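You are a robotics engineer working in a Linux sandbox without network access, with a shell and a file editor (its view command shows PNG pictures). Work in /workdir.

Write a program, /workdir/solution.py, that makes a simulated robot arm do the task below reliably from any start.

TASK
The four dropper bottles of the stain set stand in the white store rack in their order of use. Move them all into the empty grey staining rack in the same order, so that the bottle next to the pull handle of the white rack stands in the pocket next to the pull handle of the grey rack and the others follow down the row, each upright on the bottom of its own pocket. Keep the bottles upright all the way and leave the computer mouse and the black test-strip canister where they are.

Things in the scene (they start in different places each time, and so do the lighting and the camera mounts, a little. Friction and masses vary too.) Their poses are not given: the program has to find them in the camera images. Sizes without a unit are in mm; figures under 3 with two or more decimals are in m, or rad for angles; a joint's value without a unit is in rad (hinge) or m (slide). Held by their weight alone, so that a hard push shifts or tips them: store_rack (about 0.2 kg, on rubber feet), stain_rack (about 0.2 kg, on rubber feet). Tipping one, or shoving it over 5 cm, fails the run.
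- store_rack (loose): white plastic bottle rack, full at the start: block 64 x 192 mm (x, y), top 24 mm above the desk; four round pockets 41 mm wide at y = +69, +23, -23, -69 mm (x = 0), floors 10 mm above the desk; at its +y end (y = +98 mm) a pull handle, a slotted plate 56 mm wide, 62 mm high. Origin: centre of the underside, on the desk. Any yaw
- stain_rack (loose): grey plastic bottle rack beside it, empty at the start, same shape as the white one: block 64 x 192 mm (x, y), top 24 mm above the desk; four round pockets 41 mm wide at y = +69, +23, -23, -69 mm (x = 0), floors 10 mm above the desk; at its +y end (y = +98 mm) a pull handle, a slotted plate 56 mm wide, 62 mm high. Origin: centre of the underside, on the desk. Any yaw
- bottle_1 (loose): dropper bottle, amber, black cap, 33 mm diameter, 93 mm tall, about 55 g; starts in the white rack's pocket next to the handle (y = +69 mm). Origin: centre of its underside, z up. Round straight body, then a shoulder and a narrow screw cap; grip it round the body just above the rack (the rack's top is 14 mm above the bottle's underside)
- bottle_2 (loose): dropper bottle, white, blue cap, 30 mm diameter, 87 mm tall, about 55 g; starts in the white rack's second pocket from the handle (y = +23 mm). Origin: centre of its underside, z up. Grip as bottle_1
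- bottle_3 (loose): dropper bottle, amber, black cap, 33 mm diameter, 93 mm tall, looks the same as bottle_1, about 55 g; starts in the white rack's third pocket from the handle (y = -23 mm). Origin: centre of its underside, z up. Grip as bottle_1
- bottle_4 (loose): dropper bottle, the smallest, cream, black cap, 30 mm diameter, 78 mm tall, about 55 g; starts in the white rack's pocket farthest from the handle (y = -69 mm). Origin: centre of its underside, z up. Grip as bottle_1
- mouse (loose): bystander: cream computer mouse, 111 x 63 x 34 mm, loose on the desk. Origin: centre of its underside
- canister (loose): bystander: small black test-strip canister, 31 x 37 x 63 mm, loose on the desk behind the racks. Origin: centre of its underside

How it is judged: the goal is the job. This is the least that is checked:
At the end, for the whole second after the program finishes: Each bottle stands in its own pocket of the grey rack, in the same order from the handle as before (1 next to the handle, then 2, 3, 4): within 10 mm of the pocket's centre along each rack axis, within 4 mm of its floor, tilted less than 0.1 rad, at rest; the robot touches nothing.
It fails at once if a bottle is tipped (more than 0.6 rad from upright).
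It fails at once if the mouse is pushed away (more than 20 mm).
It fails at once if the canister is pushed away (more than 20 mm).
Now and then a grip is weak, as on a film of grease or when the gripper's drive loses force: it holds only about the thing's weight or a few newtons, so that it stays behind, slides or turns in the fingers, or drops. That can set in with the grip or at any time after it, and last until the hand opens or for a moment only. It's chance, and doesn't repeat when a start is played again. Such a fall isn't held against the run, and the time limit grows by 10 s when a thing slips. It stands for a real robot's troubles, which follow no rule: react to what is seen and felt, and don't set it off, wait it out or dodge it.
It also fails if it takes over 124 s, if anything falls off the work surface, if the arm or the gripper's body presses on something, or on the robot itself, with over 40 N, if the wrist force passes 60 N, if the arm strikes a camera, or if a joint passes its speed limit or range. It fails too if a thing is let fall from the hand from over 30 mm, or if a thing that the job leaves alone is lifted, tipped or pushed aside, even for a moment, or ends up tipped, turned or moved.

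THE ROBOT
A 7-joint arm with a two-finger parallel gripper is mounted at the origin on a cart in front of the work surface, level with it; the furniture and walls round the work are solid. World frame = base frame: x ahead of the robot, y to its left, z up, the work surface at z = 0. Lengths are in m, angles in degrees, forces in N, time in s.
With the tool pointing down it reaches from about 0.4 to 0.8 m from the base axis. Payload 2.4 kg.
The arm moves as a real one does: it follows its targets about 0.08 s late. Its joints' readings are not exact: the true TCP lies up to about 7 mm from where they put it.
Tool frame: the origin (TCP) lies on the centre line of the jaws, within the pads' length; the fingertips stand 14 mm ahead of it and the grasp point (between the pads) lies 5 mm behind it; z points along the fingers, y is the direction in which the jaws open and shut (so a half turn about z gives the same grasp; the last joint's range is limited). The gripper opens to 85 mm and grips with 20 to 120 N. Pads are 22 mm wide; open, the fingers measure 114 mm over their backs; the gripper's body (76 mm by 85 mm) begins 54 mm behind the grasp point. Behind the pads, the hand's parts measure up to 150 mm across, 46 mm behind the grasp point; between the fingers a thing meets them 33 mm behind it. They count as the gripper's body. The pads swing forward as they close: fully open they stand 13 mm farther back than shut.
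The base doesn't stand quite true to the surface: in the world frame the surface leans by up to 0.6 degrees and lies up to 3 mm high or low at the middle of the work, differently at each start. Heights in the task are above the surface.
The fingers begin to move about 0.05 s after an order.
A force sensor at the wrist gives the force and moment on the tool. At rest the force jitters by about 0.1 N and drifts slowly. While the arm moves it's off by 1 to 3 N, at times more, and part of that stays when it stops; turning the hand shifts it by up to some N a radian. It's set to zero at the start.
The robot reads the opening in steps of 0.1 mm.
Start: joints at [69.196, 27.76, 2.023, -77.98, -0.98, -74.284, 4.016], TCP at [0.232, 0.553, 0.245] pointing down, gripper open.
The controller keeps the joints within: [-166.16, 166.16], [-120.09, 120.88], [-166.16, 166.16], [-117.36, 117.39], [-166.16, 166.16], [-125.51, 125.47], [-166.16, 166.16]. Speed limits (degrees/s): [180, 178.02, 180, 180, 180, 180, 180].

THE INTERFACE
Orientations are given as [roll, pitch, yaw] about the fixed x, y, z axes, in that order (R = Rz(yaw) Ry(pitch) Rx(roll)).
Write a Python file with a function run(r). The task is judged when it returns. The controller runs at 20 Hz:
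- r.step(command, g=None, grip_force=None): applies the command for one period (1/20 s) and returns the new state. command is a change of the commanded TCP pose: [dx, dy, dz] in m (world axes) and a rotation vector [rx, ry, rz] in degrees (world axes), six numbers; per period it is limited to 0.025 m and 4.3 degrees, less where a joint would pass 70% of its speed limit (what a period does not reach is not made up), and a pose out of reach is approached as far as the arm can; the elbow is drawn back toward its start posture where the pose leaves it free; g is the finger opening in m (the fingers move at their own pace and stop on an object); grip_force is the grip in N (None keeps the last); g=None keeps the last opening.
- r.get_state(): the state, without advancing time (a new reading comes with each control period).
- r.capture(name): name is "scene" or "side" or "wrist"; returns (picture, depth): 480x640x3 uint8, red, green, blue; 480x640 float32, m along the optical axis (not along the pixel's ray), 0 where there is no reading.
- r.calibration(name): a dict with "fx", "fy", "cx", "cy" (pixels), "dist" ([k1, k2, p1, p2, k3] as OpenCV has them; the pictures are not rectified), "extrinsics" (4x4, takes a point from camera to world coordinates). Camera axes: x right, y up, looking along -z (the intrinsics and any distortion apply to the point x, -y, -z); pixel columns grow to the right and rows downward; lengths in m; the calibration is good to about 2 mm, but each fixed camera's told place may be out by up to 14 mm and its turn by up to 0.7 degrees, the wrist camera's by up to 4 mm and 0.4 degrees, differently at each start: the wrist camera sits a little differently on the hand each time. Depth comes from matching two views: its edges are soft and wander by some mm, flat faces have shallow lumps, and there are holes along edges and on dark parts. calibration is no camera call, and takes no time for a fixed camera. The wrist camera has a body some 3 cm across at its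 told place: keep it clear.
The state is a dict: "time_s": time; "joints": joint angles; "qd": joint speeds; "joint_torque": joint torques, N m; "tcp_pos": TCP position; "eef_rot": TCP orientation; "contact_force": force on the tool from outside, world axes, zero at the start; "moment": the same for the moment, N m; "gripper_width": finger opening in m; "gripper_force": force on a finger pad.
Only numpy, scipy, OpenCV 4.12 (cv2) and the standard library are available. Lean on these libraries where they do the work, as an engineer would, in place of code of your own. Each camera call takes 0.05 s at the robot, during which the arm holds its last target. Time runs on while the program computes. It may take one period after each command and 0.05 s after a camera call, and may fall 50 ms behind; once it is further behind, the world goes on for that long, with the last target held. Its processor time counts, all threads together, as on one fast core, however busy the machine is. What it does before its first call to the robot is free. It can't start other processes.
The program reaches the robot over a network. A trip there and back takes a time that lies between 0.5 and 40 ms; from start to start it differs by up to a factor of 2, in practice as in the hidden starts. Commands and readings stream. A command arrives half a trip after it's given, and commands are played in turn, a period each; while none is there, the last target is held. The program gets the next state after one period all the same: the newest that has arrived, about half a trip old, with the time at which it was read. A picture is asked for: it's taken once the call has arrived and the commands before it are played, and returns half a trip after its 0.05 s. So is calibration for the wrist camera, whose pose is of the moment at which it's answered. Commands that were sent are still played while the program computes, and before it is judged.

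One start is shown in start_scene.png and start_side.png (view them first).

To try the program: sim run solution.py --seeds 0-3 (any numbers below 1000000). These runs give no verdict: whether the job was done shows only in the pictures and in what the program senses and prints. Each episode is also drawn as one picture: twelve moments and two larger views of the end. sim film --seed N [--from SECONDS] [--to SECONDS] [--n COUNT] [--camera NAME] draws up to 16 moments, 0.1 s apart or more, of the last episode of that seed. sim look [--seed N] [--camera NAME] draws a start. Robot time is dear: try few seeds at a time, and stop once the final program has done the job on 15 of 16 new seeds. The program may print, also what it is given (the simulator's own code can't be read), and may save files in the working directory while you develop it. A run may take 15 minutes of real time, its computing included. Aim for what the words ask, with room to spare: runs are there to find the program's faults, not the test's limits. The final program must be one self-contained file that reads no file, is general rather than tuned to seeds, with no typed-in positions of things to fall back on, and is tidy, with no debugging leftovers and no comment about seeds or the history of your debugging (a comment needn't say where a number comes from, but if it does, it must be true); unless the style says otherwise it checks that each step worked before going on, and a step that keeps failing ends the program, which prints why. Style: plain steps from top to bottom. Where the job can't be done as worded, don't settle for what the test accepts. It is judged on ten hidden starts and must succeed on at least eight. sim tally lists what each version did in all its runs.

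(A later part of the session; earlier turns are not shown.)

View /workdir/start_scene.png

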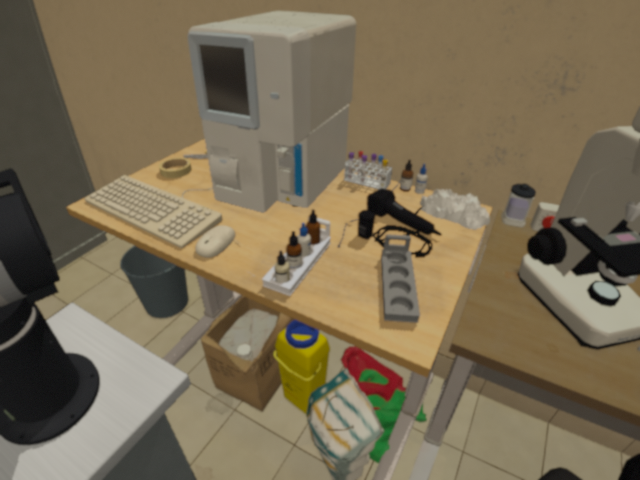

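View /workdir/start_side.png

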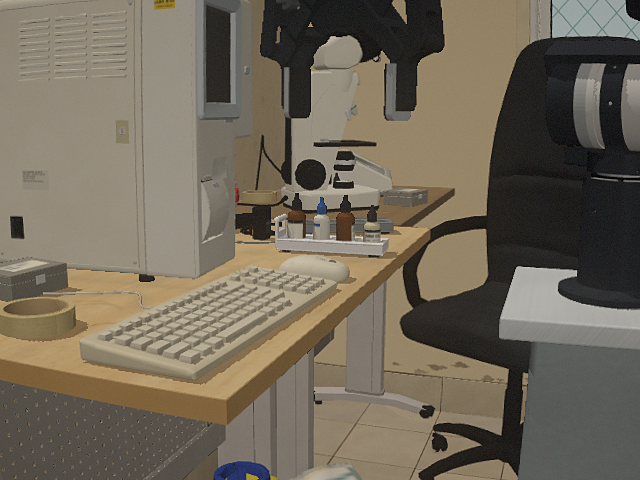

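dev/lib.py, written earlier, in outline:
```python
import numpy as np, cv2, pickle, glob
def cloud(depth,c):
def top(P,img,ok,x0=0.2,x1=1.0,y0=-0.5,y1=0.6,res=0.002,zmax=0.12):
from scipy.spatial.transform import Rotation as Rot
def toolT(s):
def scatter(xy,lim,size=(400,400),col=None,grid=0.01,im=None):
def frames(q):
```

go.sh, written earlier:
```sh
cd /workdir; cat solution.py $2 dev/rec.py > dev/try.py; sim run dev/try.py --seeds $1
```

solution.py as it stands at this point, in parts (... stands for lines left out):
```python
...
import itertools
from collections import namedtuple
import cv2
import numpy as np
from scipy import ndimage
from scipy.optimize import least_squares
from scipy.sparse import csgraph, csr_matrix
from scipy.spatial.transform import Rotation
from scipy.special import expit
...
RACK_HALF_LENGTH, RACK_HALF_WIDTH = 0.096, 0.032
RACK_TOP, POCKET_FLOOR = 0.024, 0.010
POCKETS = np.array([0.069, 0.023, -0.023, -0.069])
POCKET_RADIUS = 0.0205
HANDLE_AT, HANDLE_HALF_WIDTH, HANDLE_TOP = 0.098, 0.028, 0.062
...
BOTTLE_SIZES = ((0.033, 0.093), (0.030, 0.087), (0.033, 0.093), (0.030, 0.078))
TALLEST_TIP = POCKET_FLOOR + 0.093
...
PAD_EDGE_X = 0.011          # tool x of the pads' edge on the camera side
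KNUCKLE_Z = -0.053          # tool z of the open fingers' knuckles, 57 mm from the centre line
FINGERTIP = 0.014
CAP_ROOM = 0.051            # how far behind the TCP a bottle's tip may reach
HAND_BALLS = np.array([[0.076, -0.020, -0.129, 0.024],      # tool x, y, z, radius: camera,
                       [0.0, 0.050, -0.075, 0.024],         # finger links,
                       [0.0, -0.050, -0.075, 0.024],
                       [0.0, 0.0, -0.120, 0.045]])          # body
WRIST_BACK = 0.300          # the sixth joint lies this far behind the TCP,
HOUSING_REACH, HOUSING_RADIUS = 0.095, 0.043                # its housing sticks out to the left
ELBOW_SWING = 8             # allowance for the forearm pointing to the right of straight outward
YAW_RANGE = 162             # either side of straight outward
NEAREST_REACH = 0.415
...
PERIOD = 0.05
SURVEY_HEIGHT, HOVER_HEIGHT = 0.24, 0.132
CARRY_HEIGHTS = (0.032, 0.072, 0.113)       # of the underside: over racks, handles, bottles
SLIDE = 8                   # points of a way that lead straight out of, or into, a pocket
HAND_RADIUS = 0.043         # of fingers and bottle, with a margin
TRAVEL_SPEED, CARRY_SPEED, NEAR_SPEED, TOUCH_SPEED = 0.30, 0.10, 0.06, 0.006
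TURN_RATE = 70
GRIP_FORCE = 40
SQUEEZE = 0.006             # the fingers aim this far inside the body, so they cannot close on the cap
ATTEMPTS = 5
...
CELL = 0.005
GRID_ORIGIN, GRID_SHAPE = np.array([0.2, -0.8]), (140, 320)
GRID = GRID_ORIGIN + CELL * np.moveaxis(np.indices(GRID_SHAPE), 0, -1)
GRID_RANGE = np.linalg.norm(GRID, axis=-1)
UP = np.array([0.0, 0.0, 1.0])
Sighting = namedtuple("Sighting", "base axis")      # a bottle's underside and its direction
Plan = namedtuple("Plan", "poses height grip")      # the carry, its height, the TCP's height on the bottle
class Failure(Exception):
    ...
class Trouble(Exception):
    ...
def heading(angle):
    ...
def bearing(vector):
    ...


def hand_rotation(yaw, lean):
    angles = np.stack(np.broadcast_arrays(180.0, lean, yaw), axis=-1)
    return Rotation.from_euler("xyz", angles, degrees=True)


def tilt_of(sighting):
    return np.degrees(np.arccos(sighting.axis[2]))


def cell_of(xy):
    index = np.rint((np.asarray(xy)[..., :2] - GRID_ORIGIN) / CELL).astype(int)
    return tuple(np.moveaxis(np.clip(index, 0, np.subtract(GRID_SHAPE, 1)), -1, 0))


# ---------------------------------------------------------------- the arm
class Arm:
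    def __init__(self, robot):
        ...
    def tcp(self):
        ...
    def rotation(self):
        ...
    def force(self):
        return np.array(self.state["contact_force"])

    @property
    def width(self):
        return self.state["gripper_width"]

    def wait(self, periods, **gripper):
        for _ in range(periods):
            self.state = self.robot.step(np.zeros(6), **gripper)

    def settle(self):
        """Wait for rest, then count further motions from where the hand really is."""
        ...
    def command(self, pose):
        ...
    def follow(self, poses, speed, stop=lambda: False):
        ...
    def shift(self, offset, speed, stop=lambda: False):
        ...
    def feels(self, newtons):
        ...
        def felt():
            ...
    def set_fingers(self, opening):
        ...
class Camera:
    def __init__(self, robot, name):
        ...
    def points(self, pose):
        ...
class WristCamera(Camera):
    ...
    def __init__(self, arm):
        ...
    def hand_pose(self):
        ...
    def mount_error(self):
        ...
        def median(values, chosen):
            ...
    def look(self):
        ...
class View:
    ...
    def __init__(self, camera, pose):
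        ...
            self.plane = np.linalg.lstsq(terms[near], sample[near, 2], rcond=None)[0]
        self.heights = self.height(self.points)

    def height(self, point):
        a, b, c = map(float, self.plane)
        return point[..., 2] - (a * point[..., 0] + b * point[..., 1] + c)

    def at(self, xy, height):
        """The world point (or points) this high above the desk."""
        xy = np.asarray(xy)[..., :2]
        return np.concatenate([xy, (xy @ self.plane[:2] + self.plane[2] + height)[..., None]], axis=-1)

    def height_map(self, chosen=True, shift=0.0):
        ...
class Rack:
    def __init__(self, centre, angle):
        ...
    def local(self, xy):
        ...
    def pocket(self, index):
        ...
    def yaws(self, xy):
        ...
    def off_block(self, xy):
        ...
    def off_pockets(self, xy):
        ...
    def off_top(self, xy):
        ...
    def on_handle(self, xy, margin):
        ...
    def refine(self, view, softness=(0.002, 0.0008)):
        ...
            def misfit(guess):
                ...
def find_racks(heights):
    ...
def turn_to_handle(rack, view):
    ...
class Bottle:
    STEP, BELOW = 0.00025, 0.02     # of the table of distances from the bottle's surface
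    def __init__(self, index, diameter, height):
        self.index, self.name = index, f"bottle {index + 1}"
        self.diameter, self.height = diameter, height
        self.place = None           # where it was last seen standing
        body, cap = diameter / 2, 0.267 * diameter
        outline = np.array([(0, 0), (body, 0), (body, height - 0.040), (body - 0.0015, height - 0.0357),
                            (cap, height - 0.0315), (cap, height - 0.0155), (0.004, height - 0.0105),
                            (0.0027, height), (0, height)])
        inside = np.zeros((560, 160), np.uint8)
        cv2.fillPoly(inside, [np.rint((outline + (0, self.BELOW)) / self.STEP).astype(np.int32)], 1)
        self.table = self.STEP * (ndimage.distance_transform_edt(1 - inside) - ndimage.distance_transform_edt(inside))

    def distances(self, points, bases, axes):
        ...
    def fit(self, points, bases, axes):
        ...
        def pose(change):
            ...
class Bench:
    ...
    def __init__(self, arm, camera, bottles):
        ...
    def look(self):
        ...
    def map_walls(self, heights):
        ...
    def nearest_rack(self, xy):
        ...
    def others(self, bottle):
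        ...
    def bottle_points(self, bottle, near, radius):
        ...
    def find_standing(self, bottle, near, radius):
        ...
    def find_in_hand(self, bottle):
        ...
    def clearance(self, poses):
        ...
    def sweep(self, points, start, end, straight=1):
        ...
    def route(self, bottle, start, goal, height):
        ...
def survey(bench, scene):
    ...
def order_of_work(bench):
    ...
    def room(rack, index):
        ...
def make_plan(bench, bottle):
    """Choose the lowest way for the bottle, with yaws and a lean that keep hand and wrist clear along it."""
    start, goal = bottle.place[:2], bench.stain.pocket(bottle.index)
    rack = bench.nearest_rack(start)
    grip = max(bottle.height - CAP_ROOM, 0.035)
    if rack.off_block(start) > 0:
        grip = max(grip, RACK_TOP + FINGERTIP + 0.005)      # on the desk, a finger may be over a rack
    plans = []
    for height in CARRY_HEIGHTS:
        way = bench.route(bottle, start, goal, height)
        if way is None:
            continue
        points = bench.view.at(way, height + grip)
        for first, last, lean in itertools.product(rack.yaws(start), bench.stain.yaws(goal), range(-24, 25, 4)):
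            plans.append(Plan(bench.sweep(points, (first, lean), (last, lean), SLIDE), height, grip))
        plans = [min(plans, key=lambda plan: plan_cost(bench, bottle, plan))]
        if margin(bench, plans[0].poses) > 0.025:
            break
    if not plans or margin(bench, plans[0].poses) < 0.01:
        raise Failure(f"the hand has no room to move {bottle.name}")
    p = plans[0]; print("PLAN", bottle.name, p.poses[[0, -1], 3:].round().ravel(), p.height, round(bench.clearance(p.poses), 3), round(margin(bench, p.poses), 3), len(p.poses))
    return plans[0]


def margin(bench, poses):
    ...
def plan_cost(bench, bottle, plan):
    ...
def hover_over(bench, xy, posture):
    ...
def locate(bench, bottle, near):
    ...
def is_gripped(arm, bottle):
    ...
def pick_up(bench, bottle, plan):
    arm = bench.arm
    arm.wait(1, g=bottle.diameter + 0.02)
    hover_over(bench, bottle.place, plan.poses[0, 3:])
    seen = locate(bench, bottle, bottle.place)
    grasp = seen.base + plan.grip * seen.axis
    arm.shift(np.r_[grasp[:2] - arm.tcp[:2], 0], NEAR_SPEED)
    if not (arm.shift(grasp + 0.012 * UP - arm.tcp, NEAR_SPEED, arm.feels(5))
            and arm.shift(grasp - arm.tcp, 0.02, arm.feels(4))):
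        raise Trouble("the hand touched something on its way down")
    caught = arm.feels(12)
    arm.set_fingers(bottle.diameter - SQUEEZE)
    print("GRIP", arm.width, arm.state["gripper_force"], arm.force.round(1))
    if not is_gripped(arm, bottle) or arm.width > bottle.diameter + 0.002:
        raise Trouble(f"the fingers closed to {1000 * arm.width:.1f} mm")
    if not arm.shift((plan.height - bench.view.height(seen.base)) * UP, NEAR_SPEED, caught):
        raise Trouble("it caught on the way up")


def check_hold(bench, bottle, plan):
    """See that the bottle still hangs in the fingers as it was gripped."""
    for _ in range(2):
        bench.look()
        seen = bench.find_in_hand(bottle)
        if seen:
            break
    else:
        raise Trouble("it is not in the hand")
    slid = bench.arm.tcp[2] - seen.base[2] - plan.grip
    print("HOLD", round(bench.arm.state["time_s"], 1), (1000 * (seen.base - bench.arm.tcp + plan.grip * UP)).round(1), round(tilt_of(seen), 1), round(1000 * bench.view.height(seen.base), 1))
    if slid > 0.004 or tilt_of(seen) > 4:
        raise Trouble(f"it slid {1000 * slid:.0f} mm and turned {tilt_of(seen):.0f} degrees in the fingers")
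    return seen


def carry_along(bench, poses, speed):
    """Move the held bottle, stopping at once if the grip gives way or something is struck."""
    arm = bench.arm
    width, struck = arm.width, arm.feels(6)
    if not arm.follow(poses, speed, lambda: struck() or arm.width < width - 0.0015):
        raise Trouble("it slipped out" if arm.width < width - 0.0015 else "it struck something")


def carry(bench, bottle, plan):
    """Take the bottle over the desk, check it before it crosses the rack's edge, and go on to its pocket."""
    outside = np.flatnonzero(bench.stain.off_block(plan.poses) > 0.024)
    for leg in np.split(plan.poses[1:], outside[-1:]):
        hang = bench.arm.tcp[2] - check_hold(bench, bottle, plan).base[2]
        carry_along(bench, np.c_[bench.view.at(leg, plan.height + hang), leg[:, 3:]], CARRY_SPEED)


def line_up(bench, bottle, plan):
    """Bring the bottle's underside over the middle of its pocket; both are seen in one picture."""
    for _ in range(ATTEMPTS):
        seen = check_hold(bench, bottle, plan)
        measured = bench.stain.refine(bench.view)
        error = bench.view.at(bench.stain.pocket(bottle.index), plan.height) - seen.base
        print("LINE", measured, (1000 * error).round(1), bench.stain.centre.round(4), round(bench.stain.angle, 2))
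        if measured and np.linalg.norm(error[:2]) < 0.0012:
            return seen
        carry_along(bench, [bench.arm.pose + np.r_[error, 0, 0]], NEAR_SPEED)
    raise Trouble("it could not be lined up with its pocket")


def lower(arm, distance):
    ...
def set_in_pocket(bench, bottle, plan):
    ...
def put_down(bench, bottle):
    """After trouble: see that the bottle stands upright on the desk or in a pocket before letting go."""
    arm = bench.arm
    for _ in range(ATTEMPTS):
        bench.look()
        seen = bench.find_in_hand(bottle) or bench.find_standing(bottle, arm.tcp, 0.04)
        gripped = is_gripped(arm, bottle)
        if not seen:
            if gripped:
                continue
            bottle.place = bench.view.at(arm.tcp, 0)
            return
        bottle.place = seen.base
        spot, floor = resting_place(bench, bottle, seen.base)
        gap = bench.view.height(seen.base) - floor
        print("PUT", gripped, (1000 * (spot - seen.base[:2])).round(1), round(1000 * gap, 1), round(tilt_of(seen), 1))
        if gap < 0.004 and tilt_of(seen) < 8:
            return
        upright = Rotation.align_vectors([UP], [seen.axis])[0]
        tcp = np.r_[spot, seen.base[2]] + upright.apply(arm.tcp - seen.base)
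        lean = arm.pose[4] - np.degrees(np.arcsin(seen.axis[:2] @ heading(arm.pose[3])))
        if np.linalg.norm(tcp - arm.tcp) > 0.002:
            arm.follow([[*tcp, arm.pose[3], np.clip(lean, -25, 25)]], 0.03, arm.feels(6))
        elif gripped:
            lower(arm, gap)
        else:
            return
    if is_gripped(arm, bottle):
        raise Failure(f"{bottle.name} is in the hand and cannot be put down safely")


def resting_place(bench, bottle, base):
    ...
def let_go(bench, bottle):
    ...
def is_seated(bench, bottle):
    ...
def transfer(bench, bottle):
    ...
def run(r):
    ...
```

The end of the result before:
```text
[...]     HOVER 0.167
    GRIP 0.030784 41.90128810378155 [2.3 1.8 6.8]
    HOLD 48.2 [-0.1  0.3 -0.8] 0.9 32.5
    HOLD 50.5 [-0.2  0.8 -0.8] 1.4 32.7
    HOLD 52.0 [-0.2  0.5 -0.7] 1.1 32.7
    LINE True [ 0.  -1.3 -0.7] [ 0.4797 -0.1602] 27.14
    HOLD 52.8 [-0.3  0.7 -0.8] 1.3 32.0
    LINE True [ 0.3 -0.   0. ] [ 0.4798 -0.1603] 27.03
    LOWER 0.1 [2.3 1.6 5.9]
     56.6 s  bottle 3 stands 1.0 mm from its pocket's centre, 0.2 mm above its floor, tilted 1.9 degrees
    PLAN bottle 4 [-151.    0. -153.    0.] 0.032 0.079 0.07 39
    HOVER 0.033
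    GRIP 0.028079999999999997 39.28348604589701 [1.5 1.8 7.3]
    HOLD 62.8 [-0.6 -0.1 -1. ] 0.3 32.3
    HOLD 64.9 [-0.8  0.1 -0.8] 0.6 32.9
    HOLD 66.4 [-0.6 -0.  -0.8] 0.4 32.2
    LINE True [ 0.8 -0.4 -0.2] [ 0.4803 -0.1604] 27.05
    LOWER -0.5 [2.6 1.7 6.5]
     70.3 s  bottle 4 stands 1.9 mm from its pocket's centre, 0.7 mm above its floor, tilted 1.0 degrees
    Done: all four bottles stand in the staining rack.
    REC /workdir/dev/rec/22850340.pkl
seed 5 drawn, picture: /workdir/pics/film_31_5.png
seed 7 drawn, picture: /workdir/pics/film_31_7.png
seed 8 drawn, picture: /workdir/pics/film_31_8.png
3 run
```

```bash
cd /workdir/dev; cat >> lib.py <<'E'
def load(f):
    d=pickle.load(open(f,'rb'))
    d['shots']=[(n,(cv2.imdecode(a,1),cv2.imdecode(b,-1).astype(np.float32)/10000),s) for n,(a,b),s in d['shots']]
    return d
E
cat > an.py <<'E'
from lib import *
import sys;sys.path.insert(0,'..')
import solution as S
ims=[]
for f in sys.argv[1:]:
    d=pickle.load(open(f,'rb'));L=[s for _,_,s in d['log']];t=np.array([s['time_s'] for s in L]);q=np.array([s['joints'] for s in L])
    hc=[];cc=[]
    for s in L[::2]:
        F,p=frames(s['joints']);R,w=F[5];ax=R[:,1]
        a=np.linspace(0,2*np.pi,16);rim=w+ax*0.07+0.037*(np.outer(np.cos(a),R[:,0])+np.outer(np.sin(a),R[:,2]))
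        rim=np.vstack([rim,rim-ax*0.07,rim-ax*0.136]);rim=rim[rim[:,2]<0.47]
        hc.append(d['room'][S.cell_of(rim)].min() if len(rim) else 1)
        T=toolT(s);cc.append(min(d['room'][S.cell_of(T[:3,:3]@b[:3]+T[:3,3])]-b[3] for b in S.HAND_BALLS))
    print(f,'housing %.3f at %.1f hand %.3f at %.1f'%(min(hc),t[::2][np.argmin(hc)],min(cc),t[::2][np.argmin(cc)]),'j3',q[:,2].min().round(),q[:,2].max().round(),'j4',q[:,3].min().round(1),'j7',q[:,6].min().round(1),q[:,6].max().round(1))
    F=np.array([s['contact_force'] for s in L]);im=np.full((300,1900,3),255,np.uint8)
    for y in range(-10,16,5): cv2.line(im,(0,180-y*10),(1900,180-y*10),(220,220,220))
    for x in range(0,120,5): cv2.putText(im,str(x),(int(x/t[-1]*1900),295),0,0.4,(0,0,0))
    for v,c in ((F[:,0],(0,0,255)),(F[:,1],(0,160,0)),(F[:,2],(255,0,0)),(np.array([s['gripper_force'] for s in L])/4,(180,180,0)),(np.array([s['tcp_pos'][2] for s in L])*100-15,(0,0,0))):
        cv2.polylines(im,[np.c_[t/t[-1]*1900,180-v*10].astype(np.int32)],False,c)
    ims.append(im)
cv2.imwrite('a.png',np.vstack(ims[:6]))
E
python3 an.py rec/*.pkl
cat > prof.py <<'E'
from lib import *
import sys;sys.path.insert(0,'..')
import solution as S
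S.print=lambda *a,**k:None
from scipy.optimize import least_squares
B=[S.Bottle(i,*z) for i,z in enumerate(S.BOTTLE_SIZES)]
ims={}
for f in sorted(glob.glob('rec/*.pkl'))[:3]:
    d=load(f)
    class R:
        def calibration(s,n): return d['cal'][n]
        def capture(s,n): return s.im
    r=R();cam=S.Camera(r,'wrist');rack=S.Rack(*d['racks'][0])
    for n,im,s in d['shots'][4:]:
        if s['tcp_pos'][2]<0.1: continue
        r.im=im;v=S.View(cam,toolT(s)@d['mount']);nrm=np.r_[-v.plane[:2],1];nrm/=np.linalg.norm(nrm)
        for rk in d['racks']:
          for b in B:
            pk=S.Rack(*rk).pocket(b.index)
            if np.linalg.norm(pk-s['tcp_pos'][:2])>0.01: continue
            p=v.points[v.solid&(v.heights>0.029)&(v.heights<0.107)].astype(float);p=p[np.linalg.norm(p[:,:2]-pk,axis=1)<0.021]
            if len(p)<300: continue
            res=least_squares(lambda x:1000*b.distances(p,v.at(pk+(x-10)/1000,0.01)[None],nrm[None])[0][0],[10,10.],diff_step=0.01,loss='cauchy')
            base=v.at(pk+(res.x-10)/1000,0.01);u=(p-base)@nrm;o=np.linalg.norm(p-base-u[:,None]*nrm,axis=1)
            k=b.index if b.index!=2 else 0
            ims[k]=scatter(np.c_[o,u],((0,0.025),(0.01,0.1)),(300,1080),None,0.005,ims.get(k))
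for k in ims:
    b=B[k];z,r=np.nonzero(abs(b.table)<=b.STEP*1.01);scatter(np.c_[r*b.STEP,z*b.STEP-b.BELOW],((0,0.025),(0.01,0.1)),(300,1080),(0,0,255),0.005,ims[k])
cv2.imwrite('b.png',np.hstack([ims[k] for k in sorted(ims)]))
E
python3 prof.py
```

View /workdir/dev/a.png

View /workdir/dev/b.png

```text
rec/22809301.pkl housing 0.045 at 22.4 hand 0.055 at 50.8 j3 -29.0 7.0 j4 -113.6 j7 -45.9 156.1
rec/22811743.pkl housing 0.043 at 21.8 hand 0.061 at 60.4 j3 -35.0 21.0 j4 -111.8 j7 -115.9 126.8
rec/22850340.pkl housing 0.047 at 51.0 hand 0.066 at 17.1 j3 -29.0 5.0 j4 -112.2 j7 -42.7 135.0
```

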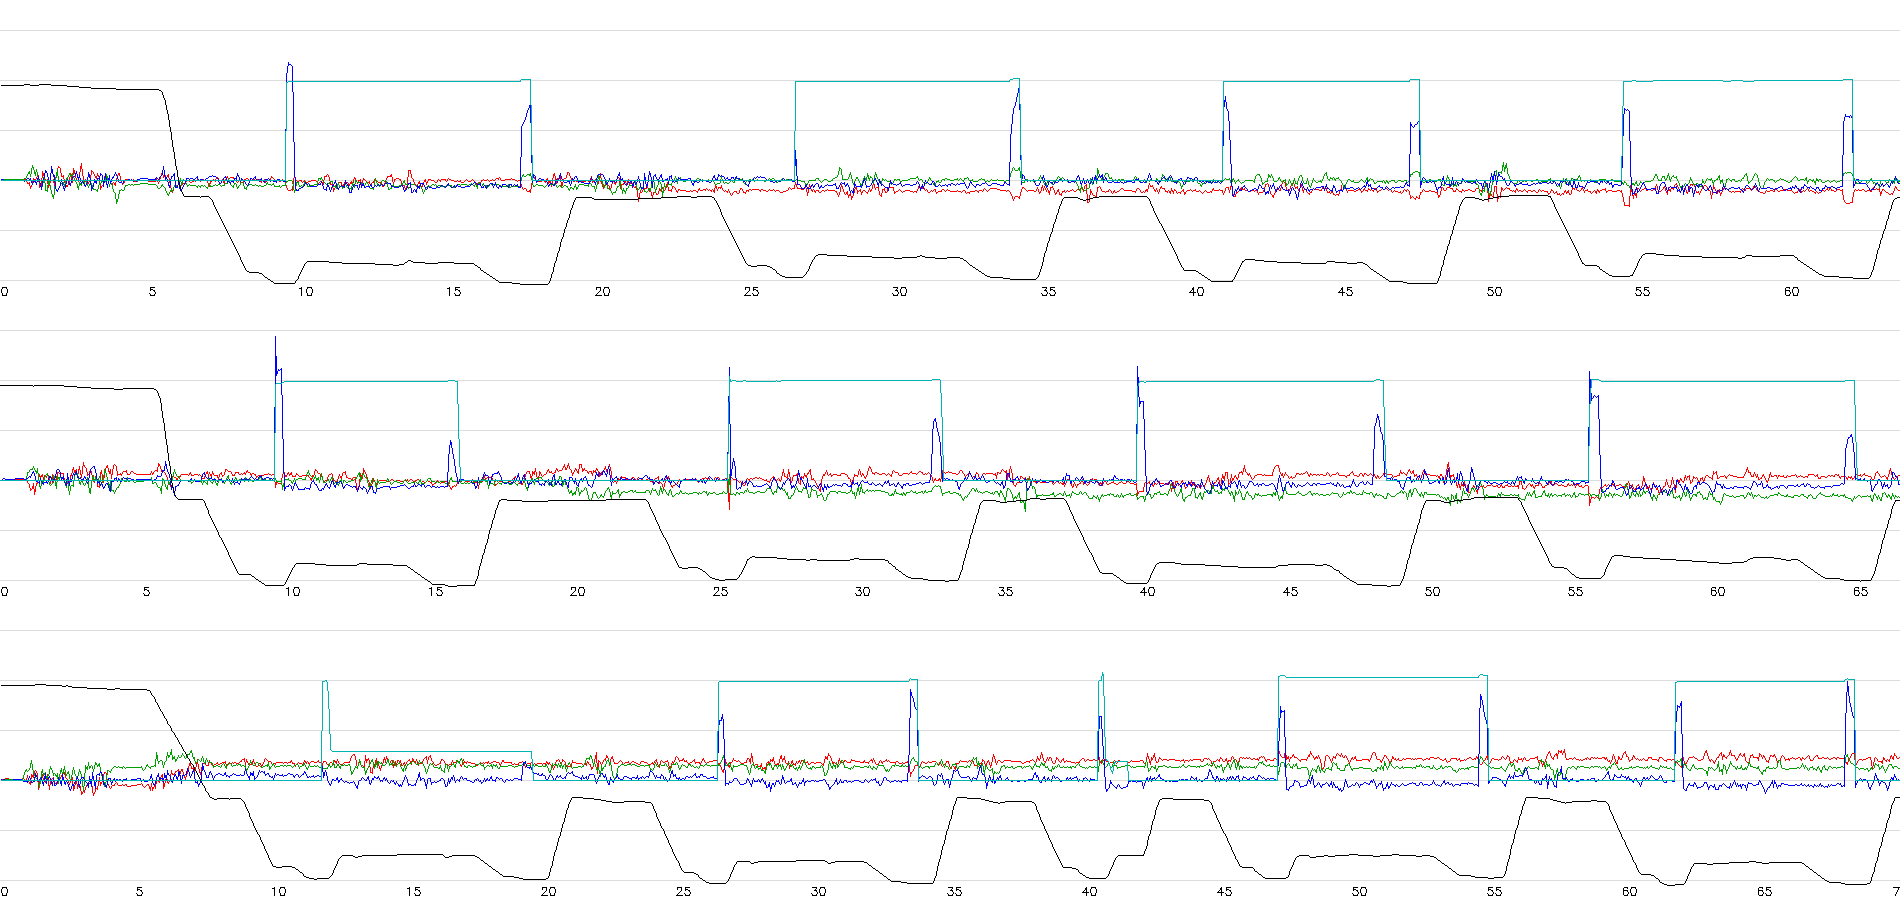

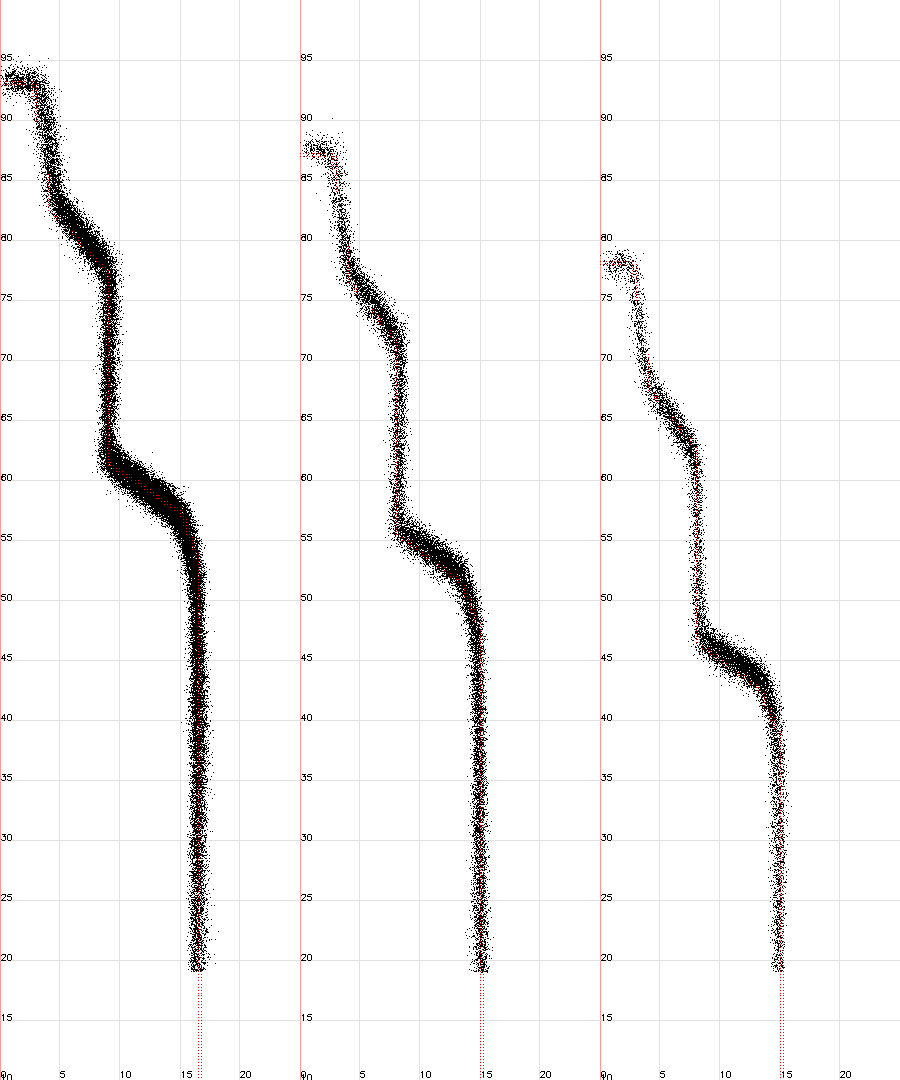

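```bash
cd /workdir; python3 - <<'E'
s=open('solution.py').read()
def between(a,b,new):
    global s
    i=s.index(a);j=s.index(b,i);s=s[:i]+new+s[j:]
def rep(a,b):
    global s
    assert a in s,a
    s=s.replace(a,b)
between("        body, cap = diameter","        inside = np.zeros",'''        body, cap = diameter / 2 - 0.0002, 0.272 * diameter
        outline = np.array([(0, 0), (body, 0), (body, height - 0.040), (body - 0.0014, height - 0.0355),
                            (cap, height - 0.0312), (cap, height - 0.0153), (0.135 * diameter, height - 0.0102),
                            (0.098 * diameter, height + 0.0002), (0, height + 0.0002)])
''')
rep('''def tilt_of(sighting):
    return np.degrees(np.arccos(sighting.axis[2]))


''','')
rep('''    def at(self, xy, height):''','''    def tilt(self, axis):
        """The angle between a direction and the desk's upright."""
        normal = np.r_[-self.plane[:2], 1]
        return np.degrees(np.arctan2(np.linalg.norm(np.cross(axis, normal)), axis @ normal))

    def at(self, xy, height):''')
s=s.replace("tilt_of(seen)","bench.view.tilt(seen.axis)")
rep('''    caught = arm.feels(12)
''','''    unloaded = arm.force[2]
''')
rep('''    if not arm.shift((plan.height - bench.view.height(seen.base)) * UP, NEAR_SPEED, caught):''','''    lift = (plan.height - bench.view.height(seen.base)) * UP
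    if not arm.shift(lift, NEAR_SPEED, lambda: arm.force[2] < unloaded - 6):''')
between("def carry_along(","def line_up",'''def carry_along(bench, poses, speed):
    """Move the held bottle, stopping at once if the grip gives way or something is struck."""
    arm = bench.arm
    struck = arm.feels(6)
    if arm.grip_is_weak() or not arm.follow(poses, speed, lambda: struck() or arm.grip_is_weak()):
        raise Trouble("the grip gave way" if arm.grip_is_weak() else "it was jolted")


def carry(bench, bottle, plan):
    """Take the bottle to its pocket, checking the hold at intervals and before it crosses the rack's edge."""
    poses = plan.poses[1:]
    outside = np.flatnonzero(bench.stain.off_block(poses) > 0.024)
    over_desk, over_rack = np.split(poses, [outside[-1] + 1 if len(outside) else 1])
    length = np.linalg.norm(np.diff(over_desk[:, :2], axis=0), axis=1).sum()
    for leg in (*np.array_split(over_desk, 1 + int(length / CHECK_EVERY)), over_rack):
        hang = bench.arm.tcp[2] - check_hold(bench, bottle, plan).base[2]
        carry_along(bench, np.c_[bench.view.at(leg, plan.height + hang), leg[:, 3:]], CARRY_SPEED)


''')
rep('''    def wait(self''','''    def grip_is_weak(self):
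        return self.state["gripper_force"] < GRIP_FORCE / 2

    def wait(self''')
rep("SLIDE = 8 ","CHECK_EVERY = 0.15          # of a carry, the hold is looked at again\nSLIDE = 8 ")
rep('''        tcp = np.r_[spot, seen.base[2]] + upright.apply(arm.tcp - seen.base)
''','''        tcp = np.r_[spot, seen.base[2]] + upright.apply(arm.tcp - seen.base)
        if gripped and np.linalg.norm(spot - seen.base[:2]) > 0.006:
            arm.shift(np.clip(RACK_TOP + 0.003 - bench.view.height(seen.base), 0, 0.004) * UP, 0.02)
            tcp[2] = max(tcp[2], arm.tcp[2])
''')
open('solution.py','w').write(s)
E
cat > dev/inj.py <<'E'

# development only: open the fingers for a moment during carries
import random as _rnd
_cmd=Arm.command;_carry=carry;_inj={'at':None,'n':0,'left':0,'done':set()}
_WHERE=__WHERE__
def carry(bench,bottle,plan):
    _inj['at']=None
    if bottle.index not in _inj['done']:
        _inj['done'].add(bottle.index);w=_WHERE[_inj['n']%len(_WHERE)];_inj['n']+=1
        P=plan.poses;P=np.vstack([np.linspace(a,b,6) for a,b in zip(P[:-1],P[1:])]);a=bench.store.off_block(P);b=bench.stain.off_block(P)
        if w is None: i=None
        elif w[0]=='mid': i=np.minimum(a,b).argmax()
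        elif w[0]=='out': i=np.flatnonzero(a>w[1])[0]
        else: i=np.flatnonzero(b>w[1])[-1]
        if i is not None: _inj.update(at=P[i,:2],b=bottle,w=w)
    _carry(bench,bottle,plan)
def _command(self,pose):
    g=None
    if _inj['at'] is not None and np.linalg.norm(pose[:2]-_inj['at'])<0.004:
        _inj['at']=None;_inj['left']=_inj['w'][2];print('INJECT',_inj['w'],round(self.state['time_s'],2));_inj['g']=_inj['b'].diameter+0.0005
    _cmd(self,pose)
Arm.command=_command
_ai=Arm.__init__
class _P:
    def __init__(s,r): s.r=r
    def __getattr__(s,n): return getattr(s.r,n)
    def step(s,c,**k):
        if _inj['left']>0:
            _inj['left']-=1;k=dict(k,g=_inj['g'] if _inj['left']>0 else _inj['b'].diameter-SQUEEZE)
        return s.r.step(c,**k)
Arm.__init__=lambda self,r:_ai(self,_P(r))
E
sed "s/__WHERE__/[('mid',0,5),('out',0.0,5),('in',0.004,5),None]/" dev/inj.py > dev/inj1.py; rm dev/rec/*; bash dev/go.sh 1,2 dev/inj1.py | grep -v -e FIT -e SCORES -e HANDLE -e HOVER -e SWING
```

```text
seed 1: ran (106.96 s, 1.03 s of it while the program computed)
  peaks (forces smoothed over 0.04 s; joint_speed as a share of its limit): {'wrist_N': 11.38, 'joint_speed': 0.37}
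  printed:
    PLAN bottle 1 [ -94.    0. -139.    0.] 0.032 0.06 0.06 52
    GRIP 0.030992 39.86333397515409 [-1.2  1.4  0.8]
    HOLD 12.3 [-0.1 -0.9 -1. ] 0.7 32.1
    HOLD 14.0 [-0.2 -0.9 -1. ] 0.6 31.0
    INJECT ('mid', 0, 5) 14.65
     15.2 s  trouble with bottle 1: the grip gave way
    PUT False [0. 0.] 1.9 11.8
    PUT False [0. 0.] -0.8 1.0
     18.1 s  bottle 1 stands 125.6 mm from its pocket's centre, -10.6 mm above its floor, tilted 1.0 degrees
    PLAN bottle 1 [ -94.    0. -139.    0.] 0.032 0.127 0.127 37
    GRIP 0.031096 39.883151517715305 [-0.7  1.7  8.8]
    HOLD 23.5 [-0.1 -0.7 -1. ] 0.7 32.3
    HOLD 24.6 [-0.2 -0.6 -1.1] 0.5 31.3
    HOLD 26.5 [-0.6 -0.3 -1.1] 0.2 32.4
    LINE True [ 1.2 -2.  -0.5] [ 0.5111 -0.3733] 40.67
    HOLD 27.4 [-0.5 -0.4 -0.9] 0.3 31.6
    LINE True [-0.3  0.1  0.4] [ 0.5111 -0.3734] 40.7
    LOWER 0.3 [-1.5  3.4  9.1]
     31.5 s  bottle 1 stands 0.6 mm from its pocket's centre, -0.3 mm above its floor, tilted 1.4 degrees
    PLAN bottle 2 [ -94.    0. -139.    0.] 0.032 0.036 0.036 50
    GRIP 0.028183999999999997 39.36362525448203 [-1.3  1.   2.4]
    HOLD 37.7 [-0.5 -0.2 -1.1] 0.5 32.2
    INJECT ('out', 0.0, 5) 38.13
     38.6 s  trouble with bottle 2: it was jolted
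    PUT True [25.4 -0. ] 14.2 1.2
    PUT True [ 0.7 -0.3] 15.9 0.8
    LOWER -0.3 [-2.   2.4  6.6]
    PUT True [ 0.9 -0.3] 0.4 0.7
     44.1 s  bottle 2 stands 186.5 mm from its pocket's centre, 0.2 mm above its floor, tilted 1.2 degrees
    PLAN bottle 2 [ -94.    0. -139.    0.] 0.032 0.036 0.036 50
    GRIP 0.028287999999999997 38.93922253329208 [-1.2  2.8 10. ]
    HOLD 49.1 [-0.4 -0.9 -0.8] 0.7 32.4
    HOLD 50.8 [-0.8 -0.7 -0.8] 0.5 30.8
    HOLD 52.8 [-0.9 -0.4 -0.8] 0.2 31.9
    HOLD 54.3 [-1.1 -0.2 -0.8] 0.2 31.9
    LINE True [ 1.  -0.3  0. ] [ 0.5113 -0.3734] 40.69
    LOWER -0.4 [-0.2  1.6  3. ]
     58.5 s  bottle 2 stands 1.4 mm from its pocket's centre, 0.3 mm above its floor, tilted 1.6 degrees
    PLAN bottle 3 [ -94.   12. -139.   12.] 0.032 0.035 0.035 54
    GRIP 0.031304 39.45365748193581 [-1.8  1.4  4.2]
    HOLD 64.6 [-0.2  0.1 -1. ] 0.4 32.4
    HOLD 66.4 [-0.1  0.3 -1. ] 0.6 30.5
    HOLD 68.6 [-0.1  0.3 -0.9] 0.7 31.5
    INJECT ('in', 0.004, 5) 68.97
     69.6 s  trouble with bottle 3: it was jolted
    PUT True [-13.3  15.4] 23.6 5.8
    PUT True [-3.5  4. ] 27.0 6.0
    LOWER -0.3 [-1.3  2.8  8. ]
    PUT True [0. 0.] 0.4 5.8
     75.9 s  bottle 3 stands 51.4 mm from its pocket's centre, -10.6 mm above its floor, tilted 0.2 degrees
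    PLAN bottle 3 [-139.    0. -139.    0.] 0.032 0.174 0.145 21
    GRIP 0.031304 39.871874505188316 [-0.1  2.7  9.2]
    HOLD 81.5 [-0.7 -0.3 -1. ] 0.5 32.2
    HOLD 82.0 [-0.5 -0.3 -1. ] 0.6 32.1
    HOLD 83.1 [-0.6 -0.2 -1. ] 0.4 30.5
    LINE True [-0.  -0.8  1.4] [ 0.5113 -0.3734] 40.51
    LOWER 0.3 [-1.5  3.1  5.6]
     87.1 s  bottle 3 stands 0.6 mm from its pocket's centre, -0.3 mm above its floor, tilted 0.3 degrees
    PLAN bottle 4 [ -94.   -8. -139.   -8.] 0.032 0.036 0.036 69
    GRIP 0.027975999999999997 39.459785179642495 [-1.2  1.3  1.7]
    HOLD 94.3 [-0.2 -0.8 -0.4] 0.7 32.4
    HOLD 95.7 [-0.1 -0.9 -0.5] 0.9 31.2
    HOLD 97.5 [-0.8 -0.6 -0.5] 0.6 31.1
    HOLD 99.5 [-0.7 -0.5 -0.5] 0.5 31.7
    HOLD 100.9 [-0.9 -0.5 -0.6] 0.6 31.7
    LINE True [0.6 0.5 0.3] [ 0.5116 -0.373 ] 40.56
    LOWER -0.3 [0.2 1.8 2.7]
    105.2 s  bottle 4 stands 0.7 mm from its pocket's centre, 0.3 mm above its floor, tilted 1.1 degrees
    Done: all four bottles stand in the staining rack.
    REC /workdir/dev/rec/23081927.pkl
seed 2: ran (116.02 s, 0.99 s of it while the program computed)
  peaks (forces smoothed over 0.04 s; joint_speed as a share of its limit): {'wrist_N': 12.28, 'joint_speed': 0.5}
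  printed:
    PLAN bottle 4 [-42.  -4. -87.  -4.] 0.032 0.037 0.037 57
    GRIP 0.028079999999999997 39.56174125196412 [-0.4 -0.1  1. ]
    HOLD 11.5 [ 0.3 -0.  -1.4] 0.7 32.3
    HOLD 12.9 [ 0.1  0.1 -1.3] 0.5 32.3
    INJECT ('mid', 0, 5) 13.07
     13.6 s  trouble with bottle 4: the grip gave way
    PUT False [0. 0.] -0.4 1.1
     15.2 s  bottle 4 stands 195.9 mm from its pocket's centre, -10.2 mm above its floor, tilted 1.2 degrees
    PLAN bottle 4 [-87.  -4. -87.  -4.] 0.032 0.037 0.037 46
    GRIP 0.027559999999999998 38.60373007482849 [-2.3  1.4 12.1]
    HOLD 20.9 [-0.1 -0.  -1.2] 0.5 32.3
    HOLD 22.5 [-0.   0.7 -6.4] 1.0 26.6
     22.5 s  trouble with bottle 4: it slid 6 mm and turned 1 degrees in the fingers
    PUT True [0. 0.] 26.6 1.3
    LOWER 0.7 [-1.8  2.2  9. ]
    PUT True [0. 0.] -0.3 0.7
     27.0 s  bottle 4 stands 93.5 mm from its pocket's centre, -10.4 mm above its floor, tilted 0.6 degrees
    PLAN bottle 4 [-87.  -4. -87.  -4.] 0.032 0.037 0.037 30
    GRIP 0.027559999999999998 38.66867614444345 [-1.7  0.8 11.9]
    HOLD 32.2 [ 0.1 -0.1 -1.4] 0.6 32.0
    HOLD 32.8 [-0.2 -0.2 -1.3] 0.3 31.6
    HOLD 34.5 [-0.2 -0.3 -1.4] 0.4 32.0
    LINE True [-0.5  0.5  0.1] [ 0.4757 -0.1561] 272.96
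    LOWER 0.2 [-2.7  1.9  9. ]
     38.8 s  bottle 4 stands 0.8 mm from its pocket's centre, -0.1 mm above its floor, tilted 0.8 degrees
    PLAN bottle 3 [-42.  -8. -87.  -8.] 0.032 0.037 0.037 64
    GRIP 0.030992 39.792316331440816 [-0.6  0.2  5.4]
    HOLD 45.0 [ 0.5  0.  -1.1] 0.8 32.5
    INJECT ('out', 0.0, 5) 45.45
     46.0 s  trouble with bottle 3: it was jolted
    PUT True [22.7 21.6] 13.2 1.1
    PUT True [-1.3 -1.1] 15.6 1.0
    LOWER 0.7 [-1.4  1.5  6.4]
    PUT True [-1.  -0.7] -0.7 0.9
     51.8 s  bottle 3 stands 232.0 mm from its pocket's centre, -0.7 mm above its floor, tilted 0.8 degrees
    PLAN bottle 3 [-42.  -8. -87.  -8.] 0.032 0.037 0.037 64
    GRIP 0.030992 39.764561633091944 [-1.   0.6  6.4]
    HOLD 57.0 [ 0.4 -0.  -1.2] 0.9 32.5
    HOLD 59.1 [ 0.4  0.  -1.2] 0.8 32.0
    HOLD 61.0 [ 0.3 -0.1 -1.1] 0.8 32.5
    HOLD 62.6 [ 0.3 -0.2 -1.1] 1.0 32.0
    LINE True [-0.1 -0.   0. ] [ 0.4757 -0.1562] 272.92
    LOWER 0.8 [-2.3  2.2 10.3]
     67.1 s  bottle 3 stands 0.7 mm from its pocket's centre, -0.6 mm above its floor, tilted 0.4 degrees
    PLAN bottle 2 [-42. -12.  93. -12.] 0.032 0.047 0.047 46
    GRIP 0.028287999999999997 39.61683805275243 [-1.1  0.6  6.1]
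    HOLD 73.6 [ 0.  -0.2 -1.4] 0.6 32.3
    HOLD 75.7 [-0.  -0.2 -1.3] 1.0 31.9
    HOLD 77.9 [ 0.   0.1 -1.4] 1.3 31.5
    INJECT ('in', 0.004, 5) 78.38
     79.2 s  trouble with bottle 2: the grip gave way
    PUT True [15.1  0.7] 24.1 0.1
    PUT True [0. 0.] 20.5 2.2
    LOWER -0.2 [ 0.1  0.3 -0.6]
    PUT True [0. 0.] 0.3 2.6
     85.3 s  bottle 2 stands 55.6 mm from its pocket's centre, -10.0 mm above its floor, tilted 0.1 degrees
    PLAN bottle 2 [ 93. -12.  93. -12.] 0.032 0.044 0.044 20
    GRIP 0.027871999999999997 39.85086177024641 [ 0.7 -0.1  9. ]
    HOLD 90.6 [ 0.2  0.8 -1.4] 0.4 32.0
    HOLD 91.3 [ 0.3  0.8 -1.4] 0.3 31.5
    HOLD 92.4 [ 0.3  0.8 -1.3] 0.4 32.3
    LINE True [-0.4 -1.5 -0.3] [ 0.4771 -0.1567] 272.84
    HOLD 93.2 [ 0.4  0.7 -1.3] 0.4 31.6
    LINE True [-0.1  0.6  0.4] [ 0.4772 -0.1568] 272.98
    LOWER 0.2 [-0.2  0.6  7.5]
     97.2 s  bottle 2 stands 0.5 mm from its pocket's centre, 0.2 mm above its floor, tilted 0.4 degrees
    PLAN bottle 1 [-42.   8. -87.   8.] 0.032 0.057 0.057 48
    GRIP 0.030784 40.36601250169042 [-0.4  0.   0.1]
    HOLD 105.1 [ 0.3  0.3 -1.5] 0.7 32.4
    HOLD 107.0 [ 0.3  0.3 -1.3] 0.9 31.8
    HOLD 109.0 [ 0.2  0.1 -1.4] 1.1 32.4
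    HOLD 110.2 [ 0.2  0.1 -1.3] 1.1 33.0
    LINE True [-0.4 -0.8 -1. ] [ 0.4767 -0.1578] 272.7
    LOWER 0.9 [-1.4  0.9  8.3]
    114.2 s  bottle 1 stands 1.9 mm from its pocket's centre, -0.7 mm above its floor, tilted 0.6 degrees
    Done: all four bottles stand in the staining rack.
    REC /workdir/dev/rec/23109243.pkl
seed 1 drawn, picture: /workdir/pics/film_33_1.png
seed 2 drawn, picture: /workdir/pics/film_33_2.png
2 run
```

```bash
cd /workdir; sim film --seed 1 --from 14.5 --to 17.5 --n 12 --camera side; python3 - <<'E'
s=open('solution.py').read()
a='''    if rack.off_block(start) > 0:
        grip = max(grip, RACK_TOP + FINGERTIP + 0.005)      # on the desk, a finger may be over a rack
'''
assert a in s
s=s.replace(a,'''    if 0 < rack.off_block(start) < 0.048:       # on the desk, with a finger over the rack
        grip = max(grip, RACK_TOP + FINGERTIP + 0.005)
''')
open('solution.py','w').write(s)
E
sed "s/__WHERE__/[('out',0.006,999),('in',0.008,999),('in',-0.012,999),None]/; s/        if _inj\['left'\]>0:/        if k.get('g'): _inj['left']=0\n        if _inj['left']>0:/" dev/inj.py > dev/inj1.py; bash dev/go.sh 3,4 dev/inj1.py | grep -v -e FIT -e SCORES -e HANDLE -e HOVER -e SWING -e LINE -e GRIP -e HOLD
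```

```text
picture: /workdir/pics/part_1_1.png
seed 3: ran (88.18 s, 0.92 s of it while the program computed)
  peaks (forces smoothed over 0.04 s; joint_speed as a share of its limit): {'wrist_N': 12.3, 'joint_speed': 0.46}
  printed:
    PLAN bottle 1 [-46.   4. -49.   4.] 0.032 0.062 0.042 59
    INJECT ('out', 0.006, 999) 11.76
     12.5 s  trouble with bottle 1: the grip gave way
    PUT True [-16.9 -16.6] 24.1 1.6
    PUT True [0. 0.] -0.4 0.7
     15.8 s  bottle 1 stands 324.2 mm from its pocket's centre, -10.5 mm above its floor, tilted 0.5 degrees
    PLAN bottle 1 [-46.   4. -49.   4.] 0.032 0.073 0.046 57
    LOWER 0.0 [-0.8  0.3  5. ]
     32.2 s  bottle 1 stands 0.9 mm from its pocket's centre, -0.1 mm above its floor, tilted 0.9 degrees
    PLAN bottle 2 [-46.   0. -49.   0.] 0.032 0.043 0.043 52
    INJECT ('in', 0.008, 999) 43.03
     43.8 s  trouble with bottle 2: the grip gave way
    PUT True [0. 0.] 2.5 10.1
    PUT True [0. 0.] 0.3 0.5
     46.5 s  bottle 2 stands 52.2 mm from its pocket's centre, -9.6 mm above its floor, tilted 0.3 degrees
    PLAN bottle 2 [-49.   0. -49.   0.] 0.032 0.162 0.162 19
    LOWER -0.7 [-0.8 -0.1  5.5]
     57.6 s  bottle 2 stands 0.7 mm from its pocket's centre, 0.5 mm above its floor, tilted 0.4 degrees
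    PLAN bottle 3 [-46.  -8. -49.  -8.] 0.032 0.043 0.043 41
    INJECT ('in', -0.012, 999) 67.81
     68.3 s  trouble with bottle 3: the grip gave way
    PUT True [-17.7 -16.8] 14.5 4.5
    PUT True [-0.4  0.7] 0.0 0.9
     72.1 s  bottle 3 stands 0.4 mm from its pocket's centre, 0.1 mm above its floor, tilted 0.4 degrees
    PLAN bottle 4 [-46. -20. -49. -20.] 0.032 0.038 0.038 31
    LOWER -0.3 [-0.7  0.4  3.7]
     86.4 s  bottle 4 stands 0.8 mm from its pocket's centre, 0.5 mm above its floor, tilted 0.8 degrees
    Done: all four bottles stand in the staining rack.
    REC /workdir/dev/rec/23252270.pkl
seed 4: ran (52.53 s, 0.79 s of it while the program computed)
  peaks (forces smoothed over 0.04 s; joint_speed as a share of its limit): {'wrist_N': 7.42, 'joint_speed': 0.36}
  printed:
    PLAN bottle 1 [-46.  12. -44.  12.] 0.032 0.042 0.042 64
    INJECT ('out', 0.006, 999) 12.65
     13.5 s  trouble with bottle 1: the grip gave way
    PUT True [-13.3 -12.7] 23.8 1.3
    PUT True [0. 0.] -0.1 2.9
     16.7 s  bottle 1 stands 258.1 mm from its pocket's centre, -10.6 mm above its floor, tilted 0.8 degrees
    PLAN bottle 1 [-46.  12. -44.  12.] 0.032 0.042 0.042 64
    LOWER 0.5 [0.8 1.3 5.8]
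     35.7 s  bottle 1 stands 0.4 mm from its pocket's centre, -0.2 mm above its floor, tilted 0.8 degrees
    PLAN bottle 2 [-46.  -8. -44.  -8.] 0.032 0.038 0.038 60
    INJECT ('in', 0.008, 999) 47.15
     47.6 s  trouble with bottle 2: the grip gave way
    PUT True [0. 0.] 21.8 8.0
    PUT True [0. 0.] 22.6 7.2
    PUT True [0. 0.] 22.5 7.7
    PUT True [0. 0.] 23.1 7.9
    PUT True [0. 0.] 23.3 7.6
    Stopped: bottle 2 is in the hand and cannot be put down safely.
    REC /workdir/dev/rec/23213396.pkl
seed 3 drawn, picture: /workdir/pics/film_35_3.png
seed 4 drawn, picture: /workdir/pics/film_35_4.png
2 run
```

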